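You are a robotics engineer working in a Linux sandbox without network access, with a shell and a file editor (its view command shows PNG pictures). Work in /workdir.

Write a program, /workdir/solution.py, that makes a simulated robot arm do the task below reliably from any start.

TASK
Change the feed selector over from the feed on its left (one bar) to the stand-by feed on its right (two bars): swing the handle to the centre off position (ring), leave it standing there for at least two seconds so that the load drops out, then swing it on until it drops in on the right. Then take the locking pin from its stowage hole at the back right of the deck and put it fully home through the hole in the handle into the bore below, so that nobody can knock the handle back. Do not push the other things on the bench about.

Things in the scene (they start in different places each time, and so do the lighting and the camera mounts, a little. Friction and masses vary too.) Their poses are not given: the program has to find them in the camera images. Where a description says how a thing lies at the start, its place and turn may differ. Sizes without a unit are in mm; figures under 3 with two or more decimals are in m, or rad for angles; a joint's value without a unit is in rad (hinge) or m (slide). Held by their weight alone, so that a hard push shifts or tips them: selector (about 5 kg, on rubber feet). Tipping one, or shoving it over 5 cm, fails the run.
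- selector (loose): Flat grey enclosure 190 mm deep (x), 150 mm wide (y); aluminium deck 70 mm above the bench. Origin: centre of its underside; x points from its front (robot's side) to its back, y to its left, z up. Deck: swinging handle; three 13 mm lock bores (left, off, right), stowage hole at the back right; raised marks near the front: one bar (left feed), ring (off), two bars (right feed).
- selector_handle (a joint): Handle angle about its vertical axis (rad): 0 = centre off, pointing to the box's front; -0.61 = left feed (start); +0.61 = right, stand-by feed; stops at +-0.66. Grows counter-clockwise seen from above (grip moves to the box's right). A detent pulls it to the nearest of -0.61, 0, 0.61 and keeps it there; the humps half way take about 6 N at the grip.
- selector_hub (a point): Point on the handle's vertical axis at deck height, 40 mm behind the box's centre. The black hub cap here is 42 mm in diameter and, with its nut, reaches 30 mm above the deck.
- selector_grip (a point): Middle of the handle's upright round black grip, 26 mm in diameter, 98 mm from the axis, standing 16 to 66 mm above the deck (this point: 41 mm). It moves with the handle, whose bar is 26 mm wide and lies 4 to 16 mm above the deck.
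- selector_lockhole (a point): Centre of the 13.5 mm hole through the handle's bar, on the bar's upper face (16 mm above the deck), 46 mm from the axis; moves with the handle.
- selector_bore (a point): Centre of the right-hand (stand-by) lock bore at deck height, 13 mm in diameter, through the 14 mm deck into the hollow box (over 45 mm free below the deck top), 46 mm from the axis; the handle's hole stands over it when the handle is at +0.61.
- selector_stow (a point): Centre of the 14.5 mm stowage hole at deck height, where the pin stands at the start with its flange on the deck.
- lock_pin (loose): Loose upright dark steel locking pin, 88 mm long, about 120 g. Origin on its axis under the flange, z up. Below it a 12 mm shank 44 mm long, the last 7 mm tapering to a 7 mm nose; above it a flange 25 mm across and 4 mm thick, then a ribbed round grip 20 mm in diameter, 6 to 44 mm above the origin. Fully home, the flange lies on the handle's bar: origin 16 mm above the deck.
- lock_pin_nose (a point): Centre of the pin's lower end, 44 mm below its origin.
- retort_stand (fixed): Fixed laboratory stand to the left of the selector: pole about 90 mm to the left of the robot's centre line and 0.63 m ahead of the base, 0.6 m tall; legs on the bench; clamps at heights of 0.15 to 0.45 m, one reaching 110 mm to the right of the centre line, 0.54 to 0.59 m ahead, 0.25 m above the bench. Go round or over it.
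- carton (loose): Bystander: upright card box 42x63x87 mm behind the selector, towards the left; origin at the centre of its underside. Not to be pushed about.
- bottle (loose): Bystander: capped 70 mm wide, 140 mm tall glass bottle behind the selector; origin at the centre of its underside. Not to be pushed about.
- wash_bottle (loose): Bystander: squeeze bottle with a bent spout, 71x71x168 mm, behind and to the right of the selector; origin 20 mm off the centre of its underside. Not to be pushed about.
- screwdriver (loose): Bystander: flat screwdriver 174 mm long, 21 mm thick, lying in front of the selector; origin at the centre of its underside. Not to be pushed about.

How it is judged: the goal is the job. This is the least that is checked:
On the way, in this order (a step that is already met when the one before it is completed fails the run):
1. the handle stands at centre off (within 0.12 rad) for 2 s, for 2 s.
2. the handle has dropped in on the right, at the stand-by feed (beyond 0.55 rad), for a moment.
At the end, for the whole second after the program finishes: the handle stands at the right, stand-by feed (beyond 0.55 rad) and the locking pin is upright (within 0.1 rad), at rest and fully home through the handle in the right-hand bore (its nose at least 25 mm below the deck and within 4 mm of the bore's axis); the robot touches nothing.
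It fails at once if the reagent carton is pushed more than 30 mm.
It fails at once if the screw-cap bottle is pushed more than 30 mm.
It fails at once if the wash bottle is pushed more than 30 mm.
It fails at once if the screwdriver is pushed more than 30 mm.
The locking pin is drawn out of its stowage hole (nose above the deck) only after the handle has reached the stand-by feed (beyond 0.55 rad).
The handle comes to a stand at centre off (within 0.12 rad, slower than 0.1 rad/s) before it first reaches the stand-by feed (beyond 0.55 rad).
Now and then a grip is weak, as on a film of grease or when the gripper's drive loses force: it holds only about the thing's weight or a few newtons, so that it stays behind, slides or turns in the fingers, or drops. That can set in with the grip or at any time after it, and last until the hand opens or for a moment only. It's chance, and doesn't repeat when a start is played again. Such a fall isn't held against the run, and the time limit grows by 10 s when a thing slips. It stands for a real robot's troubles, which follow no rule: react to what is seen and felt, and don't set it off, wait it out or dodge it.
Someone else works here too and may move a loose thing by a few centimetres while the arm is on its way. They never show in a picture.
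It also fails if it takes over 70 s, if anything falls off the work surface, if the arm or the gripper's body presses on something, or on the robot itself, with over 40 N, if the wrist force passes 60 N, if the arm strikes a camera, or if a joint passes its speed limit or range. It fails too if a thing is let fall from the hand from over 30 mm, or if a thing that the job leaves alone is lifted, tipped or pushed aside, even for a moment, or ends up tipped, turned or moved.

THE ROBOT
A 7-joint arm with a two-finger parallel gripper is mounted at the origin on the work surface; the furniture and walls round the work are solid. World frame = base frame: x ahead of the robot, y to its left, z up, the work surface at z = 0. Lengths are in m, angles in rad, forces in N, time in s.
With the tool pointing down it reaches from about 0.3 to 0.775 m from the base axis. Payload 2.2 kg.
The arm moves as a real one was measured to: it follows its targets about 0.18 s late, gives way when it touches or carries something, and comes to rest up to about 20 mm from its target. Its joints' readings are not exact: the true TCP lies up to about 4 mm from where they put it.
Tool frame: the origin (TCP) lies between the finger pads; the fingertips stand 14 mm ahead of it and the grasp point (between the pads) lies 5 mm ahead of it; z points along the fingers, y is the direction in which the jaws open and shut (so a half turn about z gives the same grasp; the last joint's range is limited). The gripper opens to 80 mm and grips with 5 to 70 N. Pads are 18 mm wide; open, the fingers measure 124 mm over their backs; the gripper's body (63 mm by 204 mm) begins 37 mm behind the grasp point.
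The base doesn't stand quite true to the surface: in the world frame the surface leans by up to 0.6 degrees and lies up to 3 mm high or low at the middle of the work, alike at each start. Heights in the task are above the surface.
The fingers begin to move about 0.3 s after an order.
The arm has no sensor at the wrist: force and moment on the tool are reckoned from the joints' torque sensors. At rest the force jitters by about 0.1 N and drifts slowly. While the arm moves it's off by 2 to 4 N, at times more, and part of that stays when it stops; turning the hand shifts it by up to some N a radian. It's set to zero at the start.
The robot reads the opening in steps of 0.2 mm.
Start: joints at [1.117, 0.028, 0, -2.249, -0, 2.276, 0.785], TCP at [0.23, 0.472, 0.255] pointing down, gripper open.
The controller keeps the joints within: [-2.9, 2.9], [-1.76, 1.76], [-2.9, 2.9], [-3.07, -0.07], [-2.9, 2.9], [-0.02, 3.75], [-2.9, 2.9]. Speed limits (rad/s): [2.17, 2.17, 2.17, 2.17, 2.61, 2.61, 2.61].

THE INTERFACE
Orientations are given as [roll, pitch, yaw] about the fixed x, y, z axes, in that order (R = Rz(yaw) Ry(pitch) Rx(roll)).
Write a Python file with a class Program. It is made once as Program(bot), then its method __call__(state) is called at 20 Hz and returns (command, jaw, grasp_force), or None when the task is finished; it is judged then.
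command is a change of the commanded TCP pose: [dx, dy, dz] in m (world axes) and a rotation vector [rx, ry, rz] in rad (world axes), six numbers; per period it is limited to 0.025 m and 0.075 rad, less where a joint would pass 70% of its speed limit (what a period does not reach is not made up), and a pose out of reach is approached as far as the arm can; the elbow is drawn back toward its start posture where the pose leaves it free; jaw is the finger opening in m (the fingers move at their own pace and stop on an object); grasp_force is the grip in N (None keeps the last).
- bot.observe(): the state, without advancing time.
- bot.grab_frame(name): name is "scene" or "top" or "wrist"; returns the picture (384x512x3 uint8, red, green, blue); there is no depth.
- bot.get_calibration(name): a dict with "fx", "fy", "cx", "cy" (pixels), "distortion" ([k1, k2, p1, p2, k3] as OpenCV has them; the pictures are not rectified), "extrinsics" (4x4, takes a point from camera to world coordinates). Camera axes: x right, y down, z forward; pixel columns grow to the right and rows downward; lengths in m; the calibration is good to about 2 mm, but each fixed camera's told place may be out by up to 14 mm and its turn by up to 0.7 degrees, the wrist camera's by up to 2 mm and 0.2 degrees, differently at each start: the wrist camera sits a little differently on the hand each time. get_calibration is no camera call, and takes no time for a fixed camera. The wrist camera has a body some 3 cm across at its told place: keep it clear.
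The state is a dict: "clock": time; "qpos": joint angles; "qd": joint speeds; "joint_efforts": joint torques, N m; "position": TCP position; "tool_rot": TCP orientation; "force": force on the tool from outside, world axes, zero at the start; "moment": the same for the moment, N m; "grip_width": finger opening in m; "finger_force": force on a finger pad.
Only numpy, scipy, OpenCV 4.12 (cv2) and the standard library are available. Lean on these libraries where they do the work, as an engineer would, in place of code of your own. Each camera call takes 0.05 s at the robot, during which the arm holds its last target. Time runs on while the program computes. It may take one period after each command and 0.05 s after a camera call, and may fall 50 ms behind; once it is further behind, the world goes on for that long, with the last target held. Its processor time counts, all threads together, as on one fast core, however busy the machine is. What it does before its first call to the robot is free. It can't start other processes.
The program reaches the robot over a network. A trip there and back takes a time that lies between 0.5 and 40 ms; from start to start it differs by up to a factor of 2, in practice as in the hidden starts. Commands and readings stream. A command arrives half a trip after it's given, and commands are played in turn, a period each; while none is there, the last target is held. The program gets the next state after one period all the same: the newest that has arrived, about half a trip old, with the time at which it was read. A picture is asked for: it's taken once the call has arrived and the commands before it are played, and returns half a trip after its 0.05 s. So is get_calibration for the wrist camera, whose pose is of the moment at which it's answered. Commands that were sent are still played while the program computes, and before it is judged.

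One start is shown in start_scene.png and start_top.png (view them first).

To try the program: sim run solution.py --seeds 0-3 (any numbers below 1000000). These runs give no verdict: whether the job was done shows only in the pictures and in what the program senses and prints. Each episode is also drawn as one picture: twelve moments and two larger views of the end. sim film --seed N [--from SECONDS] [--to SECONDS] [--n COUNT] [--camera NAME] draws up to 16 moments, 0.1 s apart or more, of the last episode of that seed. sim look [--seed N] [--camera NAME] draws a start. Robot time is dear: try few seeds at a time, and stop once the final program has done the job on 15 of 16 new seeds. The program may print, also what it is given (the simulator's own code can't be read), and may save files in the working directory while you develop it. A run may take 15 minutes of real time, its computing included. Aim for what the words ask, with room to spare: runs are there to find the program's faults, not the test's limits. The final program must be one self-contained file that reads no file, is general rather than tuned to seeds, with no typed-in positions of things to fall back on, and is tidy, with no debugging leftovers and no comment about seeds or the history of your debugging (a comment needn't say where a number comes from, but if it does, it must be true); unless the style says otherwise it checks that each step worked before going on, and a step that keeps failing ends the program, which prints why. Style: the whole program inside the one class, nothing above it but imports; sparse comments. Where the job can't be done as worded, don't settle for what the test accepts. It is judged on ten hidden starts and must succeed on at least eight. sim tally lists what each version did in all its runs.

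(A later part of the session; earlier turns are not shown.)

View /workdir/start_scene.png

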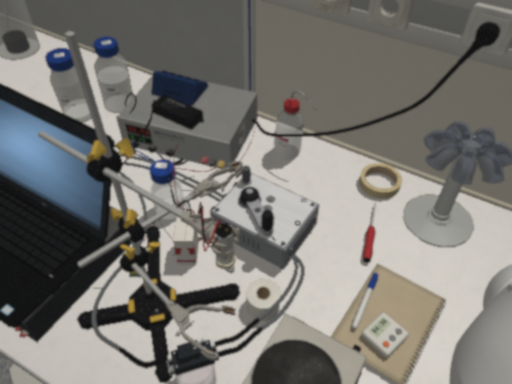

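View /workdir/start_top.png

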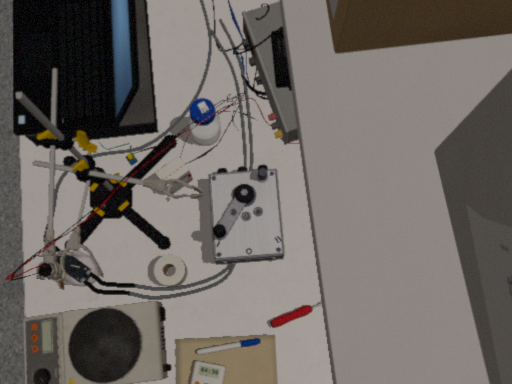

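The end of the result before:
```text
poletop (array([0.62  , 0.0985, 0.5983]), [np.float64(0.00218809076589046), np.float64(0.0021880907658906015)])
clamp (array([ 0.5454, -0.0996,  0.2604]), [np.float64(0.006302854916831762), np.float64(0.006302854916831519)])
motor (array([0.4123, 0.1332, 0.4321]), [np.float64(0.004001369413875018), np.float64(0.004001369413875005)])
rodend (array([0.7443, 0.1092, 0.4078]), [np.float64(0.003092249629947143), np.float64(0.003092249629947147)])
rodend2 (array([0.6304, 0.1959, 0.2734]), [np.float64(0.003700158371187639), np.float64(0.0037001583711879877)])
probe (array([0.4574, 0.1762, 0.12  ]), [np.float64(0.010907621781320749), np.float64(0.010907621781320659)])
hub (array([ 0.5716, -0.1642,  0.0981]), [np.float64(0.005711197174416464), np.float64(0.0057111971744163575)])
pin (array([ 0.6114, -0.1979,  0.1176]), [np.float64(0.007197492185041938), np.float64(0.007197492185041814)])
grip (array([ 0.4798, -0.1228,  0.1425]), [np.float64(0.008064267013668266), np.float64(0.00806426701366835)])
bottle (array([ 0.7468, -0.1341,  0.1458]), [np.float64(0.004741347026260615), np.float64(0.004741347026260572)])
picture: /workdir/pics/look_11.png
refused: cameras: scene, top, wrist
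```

```bash
cd /workdir; mkdir -p dev/looks; time for s in $(seq 0 35); do for c in top scene; do f=$(sim look --seed $s --camera $c | awk '{print $2}'); cp $f dev/looks/${c}_$s.png; done; done
python3 -c "
import cv2,numpy as np
for c,sl in (('top',np.s_[60:320,130:360]),('scene',np.s_[70:290,130:410])):
  I=[cv2.imread(f'dev/looks/{c}_{i}.png')[sl].copy() for i in range(36)]
  for i,a in enumerate(I): cv2.putText(a,str(i),(2,15),0,.6,(0,255,0),2)
  n=9 if c=='top' else 6
  cv2.imwrite(f'm_{c}.png',np.vstack([np.hstack(I[i:i+n]) for i in range(0,36,n)]))"
```

View /workdir/m_top.png

View /workdir/m_scene.png

```text

real	1m35.043s
user	0m1.740s
sys	0m0.512s
```

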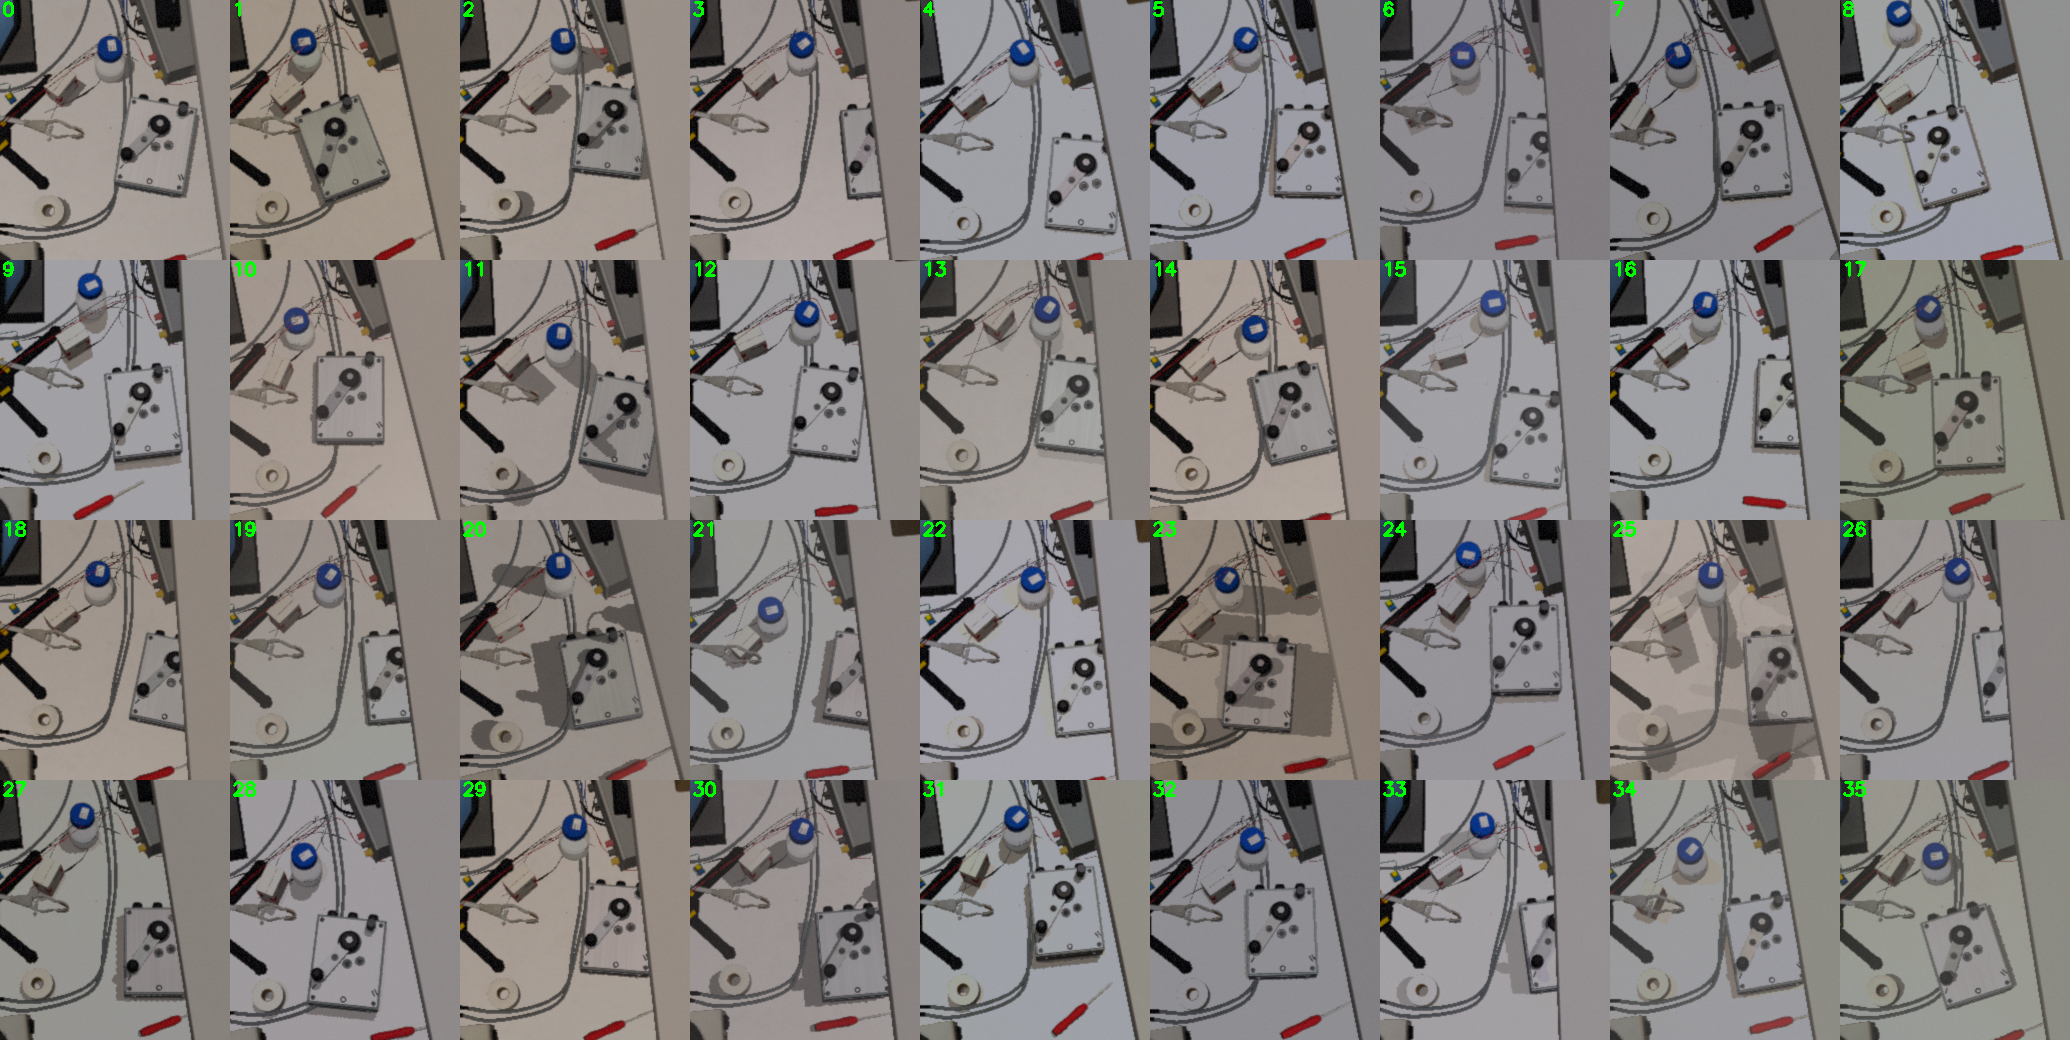

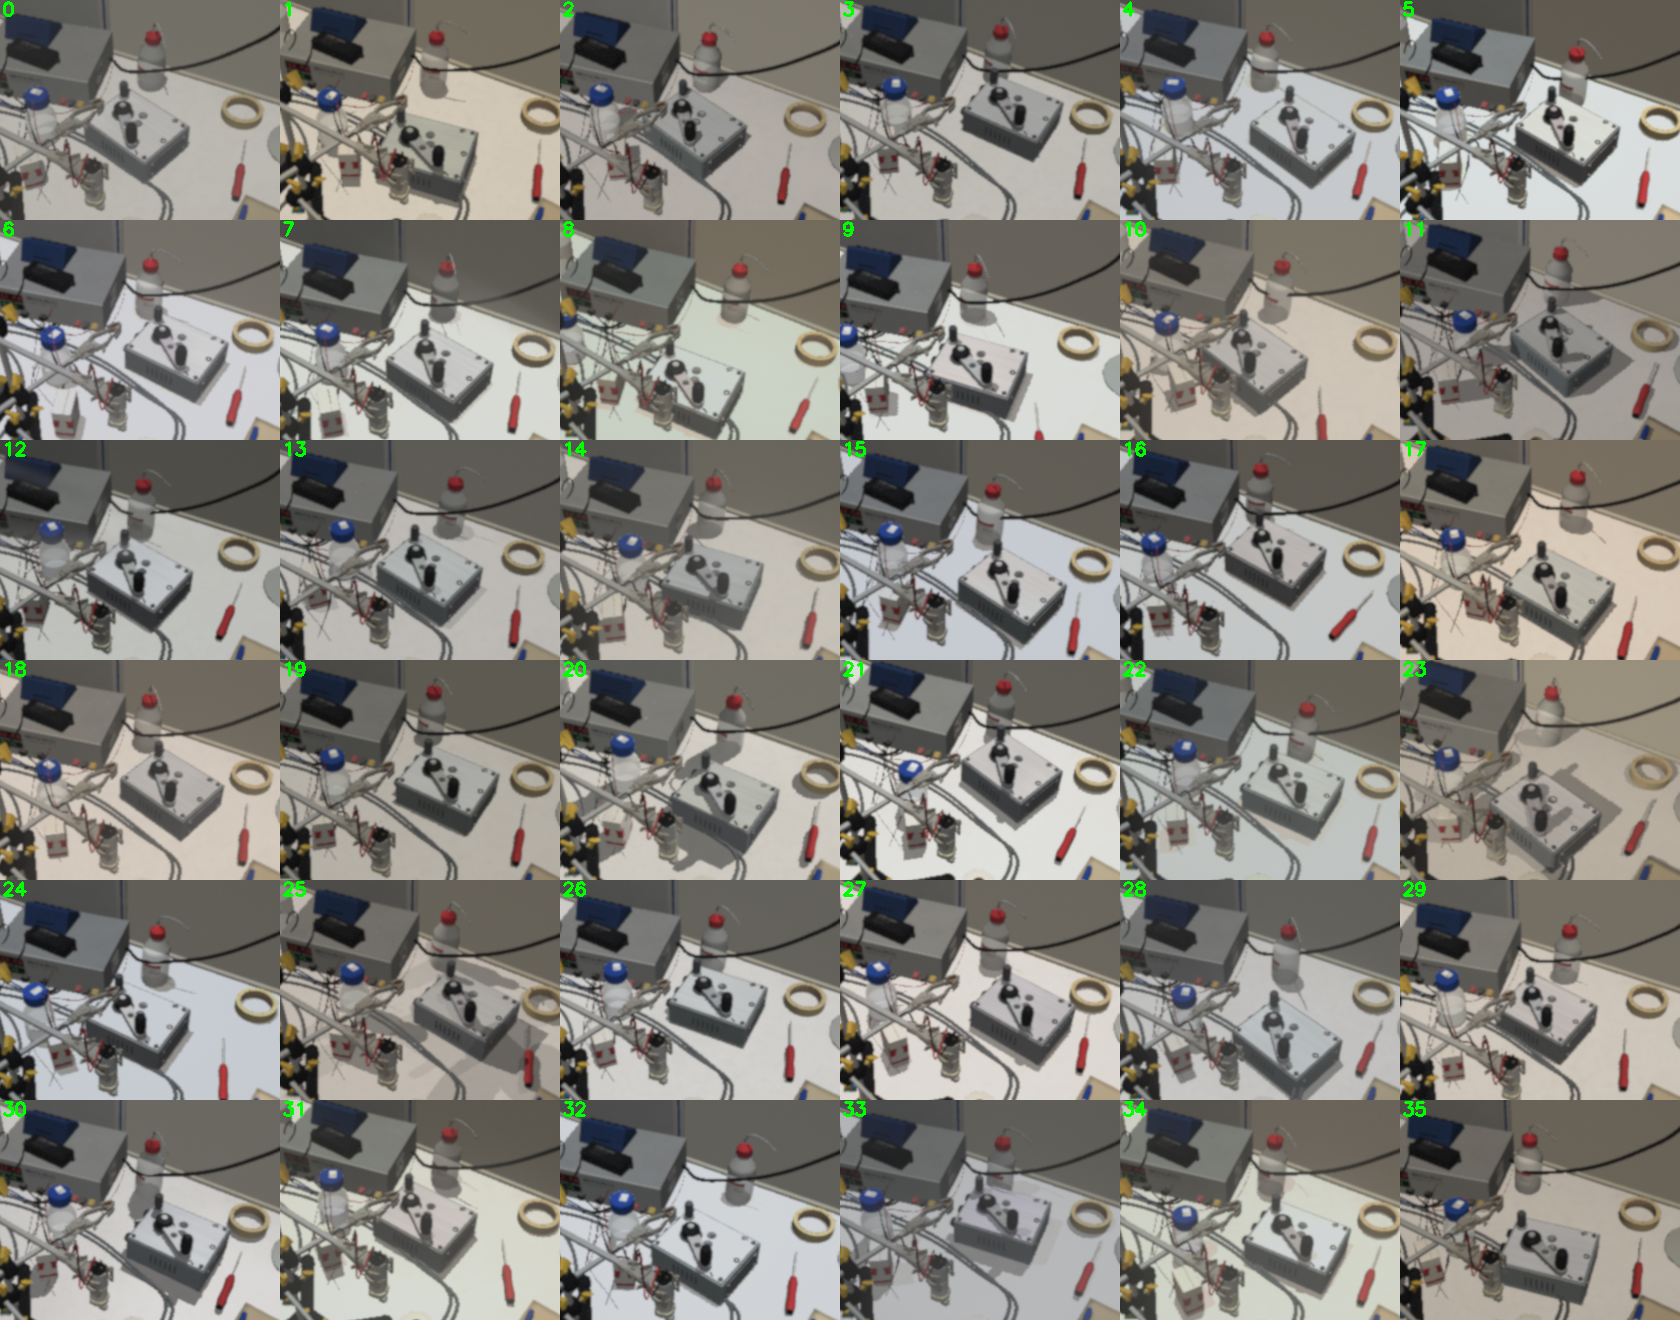

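```bash
cd /workdir; cat > dev/p1.py <<'E'
import numpy as np, cv2, pickle, time
from scipy.spatial.transform import Rotation as R
class Program:
    def __init__(s,bot):
        s.bot=bot; s.st=bot.observe(); s.log=[]; s.fr=[]
        s.p=s.st['position'].copy(); s.R=R.from_euler('xyz',s.st['tool_rot']); s.g=s.run(); s.jaw=.08
    def ori(s,yaw,tilt=0): return R.from_euler('z',yaw)*R.from_euler('y',-tilt)*R.from_euler('x',np.pi)
    def to(s,p,Rr):
        c=np.r_[p-s.p,(Rr*s.R.inv()).as_rotvec()]; s.p=np.array(p); s.R=Rr; return c
    def move(s,p,Rr,T):
        p0,R0=s.p,s.R; rv=(Rr*R0.inv()).as_rotvec(); n=int(T*20)
        for i in range(1,n+1):
            u=i/n;u=u*u*(3-2*u); yield s.to(p0+u*(np.array(p)-p0),R.from_rotvec(u*rv)*R0)
    def wait(s,T):
        for i in range(int(T*20)): yield np.zeros(6)
    def snap(s,others=False):
        im=s.bot.grab_frame('wrist');c=s.bot.get_calibration('wrist');d=dict(im=im,c=c,st=s.bot.observe())
        if others:
            for n in('scene','top'): d[n]=(s.bot.get_calibration(n),s.bot.grab_frame(n))
        s.fr.append(d)
    def run(s):
        s.snap(True)
        a=1.117
        yield from s.move([.30*np.cos(a),.30*np.sin(a),.32],s.ori(a),1.5)
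        n=50
        for i in range(1,n+1):
            u=i/n;u=u*u*(3-2*u);b=a+u*(-.55-a)
            yield s.to(np.array([.3*np.cos(b),.3*np.sin(b),.32]),s.ori(a+u*(-.2-a)))
        yield from s.move([.44,-.25,.30],s.ori(-.2,.4),1.5); yield from s.wait(1); s.snap(True)
        yield from s.move([.40,-.22,.33],s.ori(-.5,1.2),2); yield from s.wait(.7); s.snap()
        yield from s.move([.48,-.25,.30],s.ori(-.2,.2),2); yield from s.wait(.7); s.snap()
        yield from s.move([.50,-.26,.22],s.ori(-.2,.2),1); yield from s.wait(.7); s.snap()
        for ax in range(3):
            for k in (1,1,1,1,-1,-1,-1,-1):
                p=s.p.copy();p[ax]+=k*.002
                yield s.to(p,s.R); yield from s.wait(.5)
        yield from s.move([.52,-.27,.23],s.ori(-1.57,0),2); s.jaw=.02; yield from s.wait(1.5); s.snap()
        pickle.dump((s.log,s.fr),open('/workdir/dev/p1_%d.pkl'%time.time(),'wb'))
    def __call__(s,st):
        s.st=st; s.log.append((st,s.p.copy(),s.R.as_rotvec(),s.jaw))
        c=next(s.g,None)
        return None if c is None else (c,s.jaw,20)
E
sim run dev/p1.py --seeds 16; ls dev pics | grep -v look
```

```text
seed 16: ran (32.6 s)
  peaks (forces smoothed over 0.04 s; joint_speed as a share of its limit): {'wrist_N': 0.86, 'joint_speed': 0.65}
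seed 16 drawn, picture: /workdir/pics/film_2_16.png
1 run
dev:
g.py
p0.pkl
p0.py
p1.py
p1_1799214210.pkl

pics:
film_2_16.png
```

```bash
cd /workdir; cat > dev/a1.py <<'E'
import numpy as np, cv2, pickle,glob
from scipy.spatial.transform import Rotation as R
np.set_printoptions(precision=1,suppress=True,linewidth=200)
log,fr=pickle.load(open(sorted(glob.glob('dev/p1_*.pkl'))[-1],'rb'))
for i,(st,p,rv,j) in enumerate(log):
    if i%5==0: print('%.2f'%st['clock'],p*1e3,(st['position']-p)*1e3,(R.from_euler('xyz',st['tool_rot'])*R.from_rotvec(rv).inv()).as_rotvec()*1e3,st['force'],'%.1f'%(st['grip_width']*1e3))
I=[f['im'] for f in fr[1:]]+[fr[1]['scene'][1]]
I=[cv2.resize(i[...,::-1],None,fx=1.3,fy=1.3,interpolation=cv2.INTER_CUBIC) for i in I]
cv2.imwrite('m.png',np.vstack([np.hstack(I[:3]),np.hstack(I[3:])]))
E
python3 dev/a1.py; python3 -c "import matplotlib"
```

View /workdir/m.png

View /workdir/pics/film_2_16.png

```text
0.00 [229.9 471.4 252.1] [0. 0. 0.] [ 0.  0. -0.] [0. 0. 0.] 80.6
0.51 [222.6 456.4 257.1] [ 7.2 14.8 -5.2] [-0.6  0.3 -0. ] [0.3 0.2 0.3] 80.6
0.76 [204.4 419.1 269.7] [ 20.6  42.1 -19.1] [-8.9  4.3 -0. ] [ 0.8  2.5 -0.1] 79.9
1.01 [180.7 370.5 286. ] [ 28.   57.4 -22.3] [-5.6  2.7 -0. ] [ 0.1 -0.1 -0.4] 79.9
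1.26 [157.  321.9 302.4] [ 27.6  56.6 -18.2] [-9.4  4.6 -0. ] [-0.1 -0.6  0. ] 79.9
1.51 [138.8 284.6 315. ] [ 21.6  44.3 -12.5] [-12.8   6.2  -0. ] [-1.5  0.7 -0.3] 79.9
1.76 [131.5 269.6 320. ] [10.5 21.5 -4.8] [-9.   4.3 -0. ] [-1.1 -0.7 -0.3] 79.9
2.01 [144.  263.2 320. ] [-9.3 12.8 -0.9] [ 3.5 -1.7 36.7] [0.1 1.2 0. ] 79.9
2.26 [176.1 242.9 320. ] [-29.7  25.4  -2.1] [ 5.9  4.5 97. ] [-2.   0.5 -0.1] 79.9
2.51 [218.1 206.  320. ] [-35.5  39.2  -2.6] [  5.7   3.7 136.5] [-3.6  0.3 -0.1] 79.9
2.76 [258.8 151.7 320. ] [-31.7  53.4  -4. ] [  4.3   3.1 163.4] [-1.7 -0.7 -1.6] 79.9
3.01 [288.   83.9 320. ] [-19.5  64.   -5.8] [  2.9   2.9 175.2] [-1.6  2.6 -0.3] 79.9
3.26 [299.8  11.  320. ] [-3.8 66.6 -6.3] [  2.6   2.4 170.4] [-1.8  1.  -0.3] 79.9
3.51 [294.6 -56.6 320. ] [10.4 60.8 -6.2] [  2.8   1.  148.5] [-3.7  2.1 -0.7] 79.9
3.76 [ 279.  -110.3  320. ] [18.9 48.4 -5.9] [  3.3  -0.6 113.6] [-1.6  0.2  1.8] 79.9
4.01 [ 262.8 -144.7  320. ] [18.9 31.5 -5.5] [ 5.1 -2.9 70.9] [-4.7  3.2  0.1] 79.9
4.26 [ 255.8 -156.8  320. ] [10.8 11.8 -5. ] [ 5.5 -4.9 15.4] [-4.2  2.5 -0.8] 79.9
4.51 [ 269.4 -163.7  318.5] [-10.1   6.   -2.7] [  4.6  24.9 -12.9] [-4.7  1.9 -0.8] 79.9
4.76 [ 303.5 -181.   314.8] [-32.8  19.    4.3] [  7.9  46.5 -11.8] [-7.7  2.3  0.1] 79.9
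5.01 [ 347.9 -203.4  310. ] [-45.3  27.9   4.7] [13.9 51.5 -9.9] [-7.   1.1 -0.5] 79.9
5.26 [ 392.2 -225.8  305.2] [-45.7  29.7   5.7] [14.5 55.2 -9.7] [-4.6  3.7  1. ] 79.9
5.51 [ 426.4 -243.1  301.5] [-38.5  22.4   3.7] [ 13.6  46.  -12.6] [-3.4  2.  -0.3] 79.9
5.76 [ 440. -250.  300.] [-19.7  12.7  -0.2] [  8.6  19.3 -12.1] [-4.2  2.3 -1. ] 79.9
6.01 [ 440. -250.  300.] [-7.2  4.9 -3.7] [  2.8   7.4 -12.3] [-4.   3.4 -1.8] 79.9
6.26 [ 440. -250.  300.] [-5.5  5.5 -2.7] [  5.3   3.5 -10.3] [-4.5  2.9 -2. ] 79.9
6.51 [ 440. -250.  300.] [-5.2  5.8 -1.7] [  4.9   1.1 -10. ] [-4.3  2.6 -2.3] 79.9
6.76 [ 440. -250.  300.] [-5.3  5.6 -1. ] [  4.   -0.5 -10.2] [-4.1  2.7 -2.9] 79.9
7.28 [ 438.3 -248.7  301.3] [-3.4  4.4 -2.2] [15.5 31.   1. ] [-4.2  2.4 -3. ] 79.9
7.53 [ 433.8 -245.3  304.7] [ 5.2 -1.4 -1.5] [31.5 76.  17.1] [-4.7  2.8 -2.5] 79.9
7.78 [ 427.3 -240.5  309.5] [12.6 -6.6 -7.8] [ 40.  111.7  26.2] [-3.4  2.4 -1.8] 79.9
8.03 [ 420. -235.  315.] [13.9 -9.6 -9. ] [ 40.4 127.9  28.5] [-1.2  1.1 -2.3] 79.9
8.28 [ 412.7 -229.5  320.5] [13.6 -7.3 -6.8] [ 29.  125.8  37.3] [-1.1  2.3 -2.2] 79.9
8.53 [ 406.2 -224.7  325.3] [ 8.3 -7.3 -5.4] [ 12.7 117.4  33.4] [-2.2  1.3 -3.9] 79.9
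8.78 [ 401.7 -221.3  328.7] [ 5.4 -2.3  2.5] [ 23.8 103.8  46.9] [-2.1  2.1 -3.3] 79.9
9.03 [ 400. -220.  330.] [ 3.3 -8.4 16.1] [25.3 98.7 28.3] [-1.4  2.5 -2.7] 79.9
9.28 [ 400. -220.  330.] [ 4.5 -6.2 19.8] [21.  87.9 22.2] [-1.4  1.7 -2.5] 79.9
9.53 [ 400. -220.  330.] [ 4.8 -5.7 20. ] [20.8 87.5 23. ] [-1.6  1.6 -2.3] 79.9
9.89 [ 400.1 -220.1  329.9] [ 4.6 -5.7 20.1] [20.1 85.8 22.3] [-1.7  1.6 -2.1] 79.9
10.14 [ 404.9 -221.8  328.2] [-0.  -3.8 21.7] [-0.1 30.7  6.8] [-1.7  1.7 -1.9] 79.9
10.39 [ 414.8 -225.6  324.4] [-7.6  2.9 17.3] [-14.7 -23.2  -5.6] [-2.2  2.2 -2.1] 79.9
10.64 [ 428.2 -230.6  319.4] [-12.4   3.7  19. ] [-22.9 -57.9 -19.6] [-3.   2.7 -1. ] 79.9
10.89 [ 443.  -236.1  313.9] [-15.5   5.4  21.8] [-15.8 -82.2 -39.4] [-5.3  3.3 -0.2] 79.9
11.14 [ 457.5 -241.5  308.5] [-21.4   8.   28.2] [-21.9 -85.1 -37.5] [-4.6  3.1 -2.6] 79.9
11.39 [ 469.7 -246.1  303.9] [-22.    6.6  29.3] [-20.5 -66.1 -33.6] [-3.6  3.8 -1.5] 79.9
11.64 [ 477.8 -249.2  300.8] [-17.    2.7  26.4] [-11.2 -23.6 -23.9] [-5.2  2.7 -0.7] 79.9
11.89 [ 480. -250.  300.] [-7.2  1.4 23.1] [ 5.5 36.4 -5.4] [-4.9  1.9 -0.7] 79.9
12.14 [ 480. -250.  300.] [-2.  -0.2 21.1] [ 9.5 59.4  1.5] [-6.   2.9  0. ] 79.9
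12.39 [ 480. -250.  300.] [-2.2 -1.  21.3] [ 9.3 60.6  1.7] [-6.1  3.3  0.1] 79.9
12.76 [ 480.6 -250.3  297.8] [-2.8 -0.6 23.8] [ 9.  60.7  1.8] [-6.   3.2 -0.2] 79.9
13.01 [ 485.6 -252.8  277.5] [-7.8  2.1 41.7] [12.2 64.   2.3] [-5.5  3.3  0.9] 79.9
13.26 [ 493.  -256.5  248.2] [-11.2   4.   52.6] [19.2 74.4  3.5] [-3.7  2.   2.1] 79.9
13.51 [ 498.8 -259.4  224.9] [-8.5  2.8 45. ] [19.1 78.3  3.9] [-2.3  1.4  2.4] 79.9
13.76 [ 500. -260.  220.] [-4.9  0.8 25.9] [19.1 82.9  4. ] [-3.5  1.4  0.8] 79.9
14.01 [ 500. -260.  220.] [-4.3  0.4 21.6] [19.6 84.   3.8] [-4.4  1.5  1.1] 79.9
14.26 [ 500. -260.  220.] [-4.1  0.3 21.7] [20.5 83.2  3.7] [-4.3  1.6  0.9] 79.9
14.62 [ 502. -260.  220.] [-6.   0.4 21.7] [21.6 82.4  3.8] [-4.7  1.6  0.6] 79.9
14.87 [ 502. -260.  220.] [-4.7  0.9 22.7] [21.3 80.   5.6] [-4.8  1.4  0.3] 79.9
15.12 [ 504. -260.  220.] [-6.6  0.9 22.7] [22.  79.5  5.5] [-4.8  1.4  0.1] 79.9
15.37 [ 504. -260.  220.] [-5.4  1.3 23.6] [21.8 77.3  6.9] [-4.5  1.5 -0.7] 79.9
15.62 [ 506. -260.  220.] [-7.2  1.4 23.8] [22.3 76.6  7.2] [-4.8  1.3 -0.9] 79.9
15.87 [ 506. -260.  220.] [-6.1  1.5 24.1] [22.3 75.3  8.2] [-5.3  1.7 -0.8] 79.9
16.12 [ 506. -260.  220.] [-5.4  1.5 24. ] [22.7 74.9  8.8] [-5.4  1.2 -0.6] 79.9
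16.37 [ 508. -260.  220.] [-6.5  1.5 24.2] [22.7 73.9  9.4] [-5.2  1.5 -0.8] 79.9
16.62 [ 508. -260.  220.] [-5.3  1.5 23.9] [22.9 73.5 10.5] [-5.2  1.6 -1. ] 79.9
16.87 [ 506. -260.  220.] [-3.3  1.3 23.8] [23.4 73.4  9.9] [-5.1  1.5 -0.7] 79.9
17.12 [ 506. -260.  220.] [-3.7  0.6 23.8] [23.9 73.2  8.5] [-4.9  2.  -0.9] 79.9
17.37 [ 504. -260.  220.] [-1.6  0.7 23.8] [24.2 73.   8.7] [-5.   2.1 -0.8] 79.9
17.62 [ 504. -260.  220.] [-2.  -0.  23.8] [24.6 72.9  7.2] [-4.5  2.1 -0.7] 79.9
17.87 [ 502. -260.  220.] [ 0.   0.  23.8] [24.9 72.7  7.3] [-4.4  2.2 -0.6] 79.9
18.12 [ 502. -260.  220.] [-0.3 -0.6 23.8] [25.2 72.6  5.9] [-4.2  2.4 -0.3] 79.9
18.37 [ 500. -260.  220.] [ 1.6 -0.7 23.8] [25.5 72.4  5.7] [-4.3  2.3 -0.4] 79.9
18.62 [ 500. -260.  220.] [ 1.4 -1.2 23.8] [25.7 72.3  4.7] [-4.2  2.3  0.1] 79.9
18.87 [ 500. -260.  220.] [ 1.2 -1.5 23.8] [26.  72.2  4.1] [-4.2  2.3 -0.1] 79.9
19.12 [ 500. -258.  220.] [ 1.7 -2.6 23.8] [26.2 72.1  5.8] [-4.8  2.   0. ] 79.9
19.37 [ 500. -258.  220.] [ 2.2 -1.7 23.8] [26.4 72.   7.6] [-5.1  1.8 -0.1] 79.9
19.62 [ 500. -256.  220.] [ 2.2 -3.6 23.8] [26.5 71.9  7.8] [-4.8  1.9  0. ] 79.9
19.87 [ 500. -256.  220.] [ 2.9 -2.3 23.8] [26.7 71.8 10.4] [-4.7  1.5  0.2] 79.9
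20.12 [ 500. -254.  220.] [ 2.9 -4.3 23.8] [26.8 71.8 10.3] [-4.5  1.3  0.2] 79.9
20.37 [ 500. -254.  220.] [ 3.4 -2.8 23.6] [27.2 72.1 13. ] [-4.7  1.3  0.5] 79.9
20.62 [ 500. -252.  220.] [ 3.4 -4.8 23.6] [27.2 72.1 13.1] [-4.5  1.1  0.5] 79.9
20.87 [ 500. -252.  220.] [ 3.7 -3.3 23. ] [27.9 73.  15.6] [-4.9  0.7  0.9] 79.9
21.12 [ 500. -254.  220.] [ 3.7 -1.1 23. ] [28.  73.1 16. ] [-4.9  0.7  1.1] 79.9
21.37 [ 500. -254.  220.] [ 3.2 -2.1 23. ] [28.1 73.1 14. ] [-4.5  1.3  1.2] 79.9
21.62 [ 500. -254.  220.] [ 2.9 -2.7 23. ] [28.1 73.1 12.9] [-4.4  1.6  1. ] 79.9
21.87 [ 500. -256.  220.] [ 2.6 -1.2 23. ] [28.2 73.1 11.7] [-4.7  2.1  1.1] 79.9
22.12 [ 500. -256.  220.] [ 2.2 -2.1 23. ] [28.2 73.   9.9] [-5.1  2.4  1.1] 79.9
22.37 [ 500. -258.  220.] [ 2.1 -0.3 23. ] [28.3 73.   9.5] [-5.3  2.2  0.9] 79.9
22.62 [ 500. -258.  220.] [ 1.4 -1.6 23. ] [28.4 73.   7.1] [-5.5  2.  -0.1] 79.9
22.87 [ 500. -260.  220.] [ 1.4  0.4 23. ] [28.4 73.   7.1] [-5.4  2.2 -0.2] 79.9
23.12 [ 500. -260.  220.] [ 0.7 -0.9 23. ] [28.5 73.   4.3] [-5.6  2.3  0.2] 79.9
23.37 [ 500. -260.  222.] [ 0.7 -1.  21. ] [28.5 72.9  4.3] [-5.3  2.4  0.1] 79.9
23.62 [ 500. -260.  222.] [ 0.8 -0.9 21. ] [28.5 72.9  4.5] [-5.1  2.2  0.3] 79.9
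23.87 [ 500. -260.  224.] [ 0.7 -0.9 19. ] [28.6 72.9  4.4] [-5.   2.2  0.3] 79.9
24.12 [ 500. -260.  224.] [ 0.7 -0.9 19. ] [28.6 72.9  4.4] [-5.1  2.2  0.3] 79.9
24.37 [ 500. -260.  224.] [ 0.8 -0.9 19. ] [28.7 72.9  4.5] [-5.   2.2  0.3] 79.9
24.62 [ 500. -260.  226.] [ 0.8 -0.9 17.1] [28.6 72.6  4.4] [-5.3  2.1  0.3] 79.9
24.87 [ 500. -260.  226.] [ 0.8 -0.9 17.4] [28.4 72.1  4.5] [-5.1  2.3  0.2] 79.9
25.12 [ 500. -260.  228.] [ 0.9 -0.9 15.8] [28.1 71.5  4.5] [-4.9  2.2  0.1] 79.9
25.37 [ 500. -260.  228.] [ 1.2 -1.  17.4] [26.8 69.   4.5] [-5.3  1.6 -0.1] 79.9
25.62 [ 500. -260.  226.] [ 1.2 -1.  19.4] [26.8 68.8  4.5] [-5.3  1.6 -0.2] 79.9
25.87 [ 500. -260.  226.] [ 1.2 -1.1 19.4] [26.8 68.8  4.5] [-5.4  1.7 -0.2] 79.9
26.12 [ 500. -260.  224.] [ 1.2 -1.1 21.4] [26.8 68.8  4.5] [-5.3  1.7 -0.2] 79.9
26.37 [ 500. -260.  224.] [ 1.2 -1.1 21.4] [26.8 68.8  4.4] [-5.2  1.7 -0.3] 79.9
26.62 [ 500. -260.  222.] [ 1.2 -1.1 23.4] [26.8 68.8  4.4] [-5.3  1.6 -0.3] 79.9
26.87 [ 500. -260.  222.] [ 1.2 -1.1 23.4] [26.8 68.8  4.4] [-5.1  1.7 -0.2] 79.9
27.12 [ 500. -260.  222.] [ 1.2 -1.1 23.4] [26.9 68.8  4.4] [-5.2  1.8 -0.2] 79.9
27.37 [ 500. -260.  220.] [ 1.2 -1.1 25.4] [26.9 68.8  4.4] [-5.2  1.7 -0.1] 79.9
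27.62 [ 500. -260.  220.] [ 1.2 -1.1 25.4] [26.9 68.8  4.4] [-5.1  1.7 -0.2] 79.9
27.87 [ 500.6 -260.3  220.3] [ 0.6 -0.8 25.2] [23.6 64.4 42.7] [-5.   1.7 -0.1] 79.9
28.12 [ 502.6 -261.3  221.3] [-1.8 -0.6 24.1] [ 15.9  47.6 149.7] [-4.7  1.8 -1.1] 79.9
28.37 [ 505.6 -262.8  222.8] [-5.5  1.4 21.9] [ 20.2  22.9 213.8] [-4.6  2.3 -0.1] 79.9
28.62 [ 509.3 -264.6  224.6] [-7.5  2.8 21.8] [ 32.3   3.2 248.1] [-5.   4.  -1.1] 79.9
28.87 [ 513.  -266.5  226.5] [-7.4  3.4 21.8] [ 41.8 -14.1 255. ] [-5.8  4.7 -0.9] 79.9
29.12 [ 516.3 -268.1  228.1] [-7.3  2.4 21.6] [ 44.8 -24.9 234.4] [-4.8  6.   0.7] 79.9
29.37 [ 518.8 -269.4  229.4] [-7.1  0.5 21.6] [ 43.1 -27.7 186.8] [-4.3  8.2 -1.2] 79.9
29.62 [ 520. -270.  230.] [-6.1 -1.3 21.9] [ 45.7 -24.7 110.4] [-4.9  7.  -0.2] 79.9
29.87 [ 520. -270.  230.] [-4.5 -2.  22. ] [ 52.1 -20.7  46.7] [-5.3  7.2  0.5] 79.9
30.12 [ 520. -270.  230.] [-4.3 -2.1 21.9] [ 52.5 -20.2  38.3] [-5.2  6.8  0.5] 72.4
30.37 [ 520. -270.  230.] [-4.3 -2.1 22. ] [ 52.5 -20.1  37.2] [-5.3  6.6  0.4] 47.7
30.62 [ 520. -270.  230.] [-4.3 -2.1 22. ] [ 52.5 -20.1  36.8] [-5.4  6.6  0.4] 23.2
30.87 [ 520. -270.  230.] [-4.3 -2.1 22. ] [ 52.5 -20.1  36.4] [-5.2  6.5  0.4] 20.0
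31.12 [ 520. -270.  230.] [-4.  -1.6 22. ] [ 52.8 -20.2  36.4] [-4.9  6.4  0.7] 20.0
Traceback (most recent call last):
  File "<string>", line 1, in <module>
    import matplotlib
ModuleNotFoundError: No module named 'matplotlib'
```

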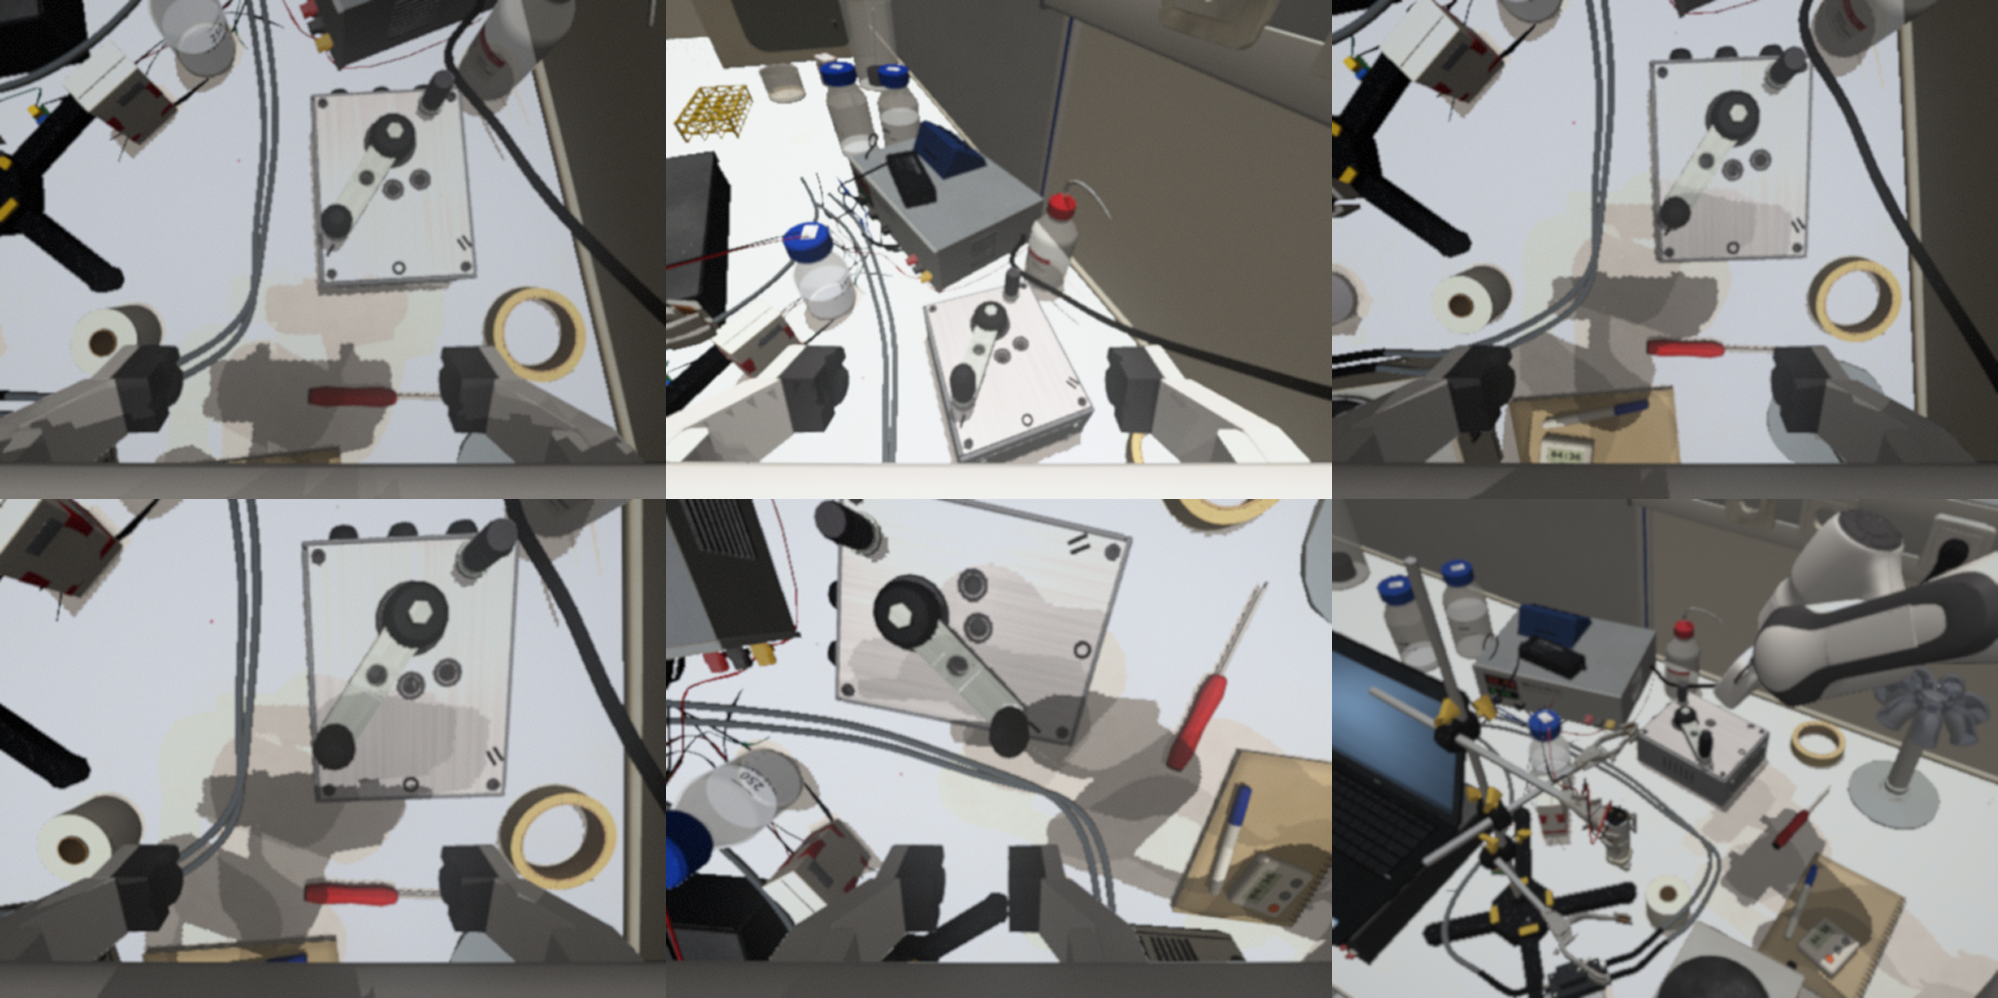

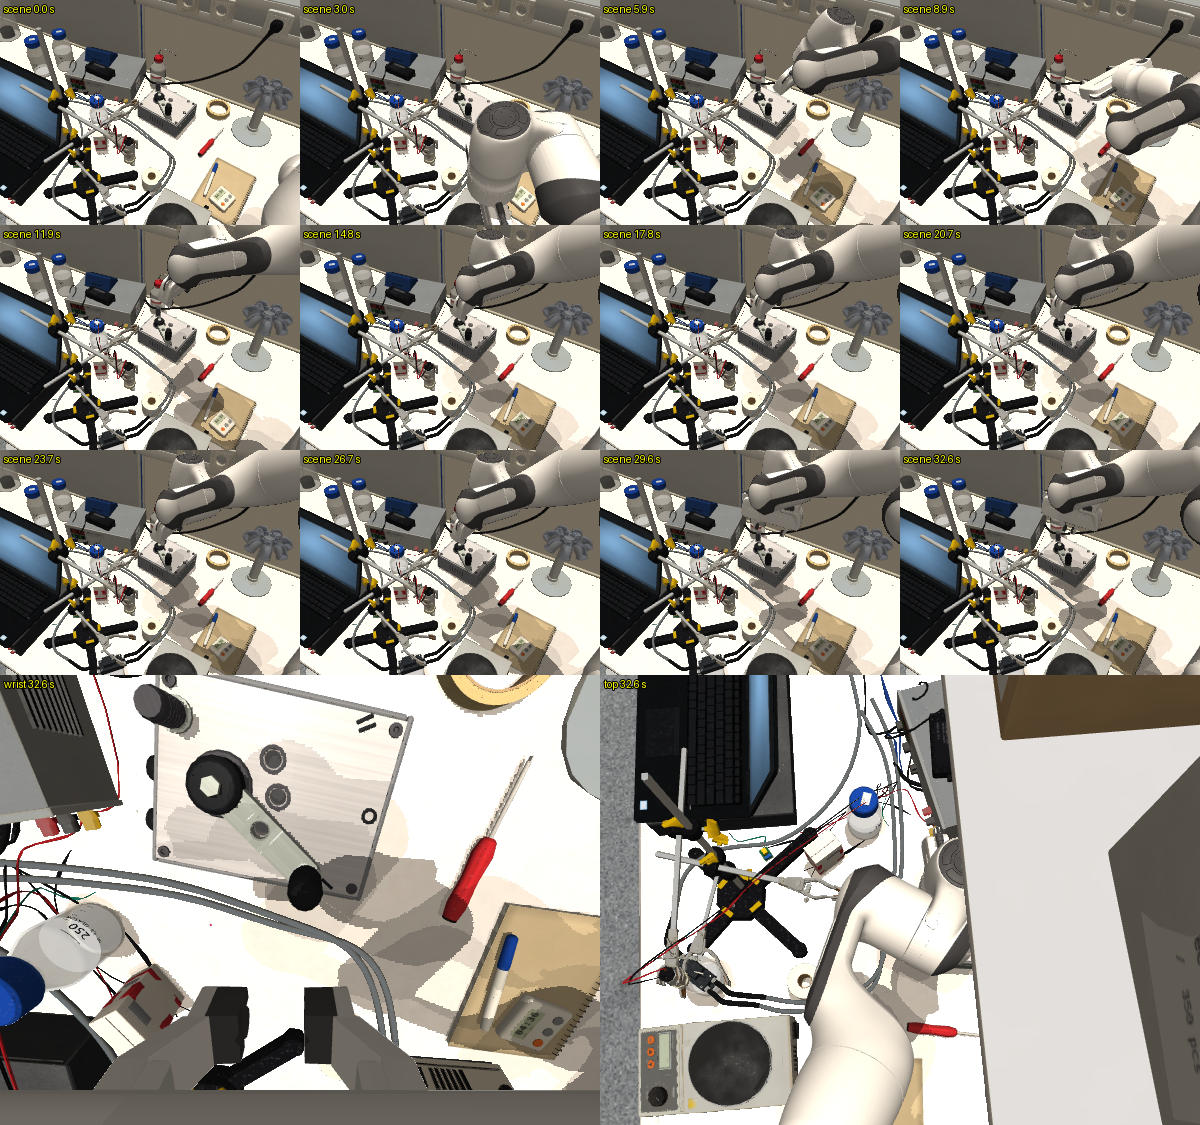

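```bash
cd /workdir; cat > dev/a2.py <<'E'
import numpy as np, cv2, pickle,glob
from scipy.spatial.transform import Rotation as R
np.set_printoptions(precision=3,suppress=True,linewidth=200)
log,fr=pickle.load(open(sorted(glob.glob('dev/p1_*.pkl'))[0],'rb'))
for i in range(0,260,12): print(log[i][0]['clock'],log[i][0]['qpos'])
def tri(obs):
    A=np.zeros((3,3));B=np.zeros(3);L=[]
    for c,(u,v) in obs:
        E=c['extrinsics'];r=E[:3,:3]@[(u-c['cx'])/c['fx'],(v-c['cy'])/c['fy'],1];r/=np.linalg.norm(r)
        P=np.eye(3)-np.outer(r,r);A+=P;B+=P@E[:3,3];L.append((P,E[:3,3]))
    x=np.linalg.solve(A,B);return x,np.array([np.linalg.norm(P@(x-o)) for P,o in L])
def o(u,v):
    k=int(u//666)+3*int(v//499); c=fr[k+1]['c'] if k<5 else fr[1]['scene'][0]
    return c,((u%666)/1.3,(v%499)/1.3)
for n,l in dict(nut=[(395,130),(991,314),(1739,111),(420,612),(900,615)],pin=[(441,81),(1012,275),(1794,57),(503,533),(830,519)],grip=[(335,222),(962,378),(1674,213),(333,748),(1008,735)],red=[(1062,203),(1683,627)],blue=[(808,236),(1545,720)],psuc=[(968,245),(1622,676)],psub=[(1042,203),(1656,629)],spout=[(1110,217),(1722,620)],spouttop=[(1072,181),(1692,608)],psulow=[(337,66),(938,287),(800,637)]).items(): print(n,tri([o(*p) for p in l]))
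def proj(c,P):
    E=c['extrinsics'];q=(P-E[:3,3])@E[:3,:3];x=q[...,:2]/q[...,2:];x=x*(1+c['distortion'][0]*(x**2).sum(-1,keepdims=True));return x*c['fx']+[c['cx'],c['cy']]
out=[]
for k in (4,5):
    g=np.mgrid[0:900,0:800]*.0003
    P=np.stack([.66-g[0],-.20-g[1],0*g[0]+.07],-1)
    m=proj(fr[k]['c'],P).astype('f4');out.append(cv2.remap(fr[k]['im'],m,None,cv2.INTER_CUBIC)[...,::-1])
cv2.imwrite('m.png',np.hstack(out))
E
python3 dev/a2.py
```

View /workdir/m.png

```text
0.0 [ 1.117  0.032  0.    -2.249  0.     2.277  0.785]
0.8583 [ 1.117 -0.032  0.    -2.321  0.     2.277  0.785]
1.4583 [ 1.117 -0.483  0.    -2.644  0.     2.146  0.785]
2.0583 [ 1.116 -0.784 -0.001 -2.8    0.     2.021  0.785]
2.6583 [ 0.923 -0.785 -0.103 -2.803 -0.074  2.021  0.785]
3.2583 [ 0.532 -0.8   -0.264 -2.803 -0.205  2.01   0.785]
3.8583 [ 0.111 -0.838 -0.374 -2.803 -0.297  1.985  0.773]
4.4583 [-0.14  -0.846 -0.382 -2.803 -0.306  1.98   0.721]
5.0583 [-0.187 -0.708 -0.36  -2.779 -0.237  2.252  0.648]
5.6583 [-0.155 -0.353 -0.39  -2.624 -0.023  2.637  0.472]
6.2583 [-0.144 -0.257 -0.389 -2.565  0.075  2.7    0.396]
7.1333 [-0.203 -0.255 -0.327 -2.565  0.108  2.7    0.372]
7.7333 [-0.223 -0.255 -0.292 -2.616  0.168  2.867  0.362]
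8.3333 [-0.027 -0.313 -0.422 -2.827  0.288  3.404  0.335]
8.9333 [-0.184 -0.311 -0.319 -2.947  0.048  3.741  0.624]
9.5333 [-0.335 -0.311 -0.169 -2.947  0.026  3.753  0.689]
10.2417 [-0.336 -0.314 -0.169 -2.947  0.021  3.733  0.689]
10.8417 [-0.288 -0.377 -0.237 -2.797 -0.061  3.206  0.684]
11.4417 [-0.205 -0.266 -0.295 -2.474 -0.014  2.579  0.551]
12.0417 [-0.215 -0.084 -0.272 -2.232  0.022  2.289  0.484]
12.7583 [-0.272 -0.078 -0.217 -2.225  0.027  2.283  0.478]
13.3583 [-0.306 -0.005 -0.185 -2.225  0.053  2.335  0.457]
nut (array([ 0.579, -0.332,  0.095]), array([0.002, 0.016, 0.007, 0.003, 0.004]))
pin (array([ 0.606, -0.375,  0.117]), array([0.003, 0.017, 0.007, 0.004, 0.007]))
grip (array([ 0.508, -0.264,  0.118]), array([0.003, 0.013, 0.006, 0.002, 0.004]))
red (array([ 0.668, -0.464,  0.144]), array([0.006, 0.006]))
blue (array([ 0.757, -0.146,  0.134]), array([0.008, 0.008]))
psuc (array([ 0.734, -0.35 ,  0.068]), array([0.004, 0.004]))
psub (array([ 0.737, -0.483,  0.095]), array([0.001, 0.001]))
spout (array([ 0.597, -0.485,  0.168]), array([0.003, 0.003]))
spouttop (array([ 0.643, -0.453,  0.2  ]), array([0.005, 0.005]))
psulow (array([ 0.709, -0.303, -0.   ]), array([0.007, 0.019, 0.012]))
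```

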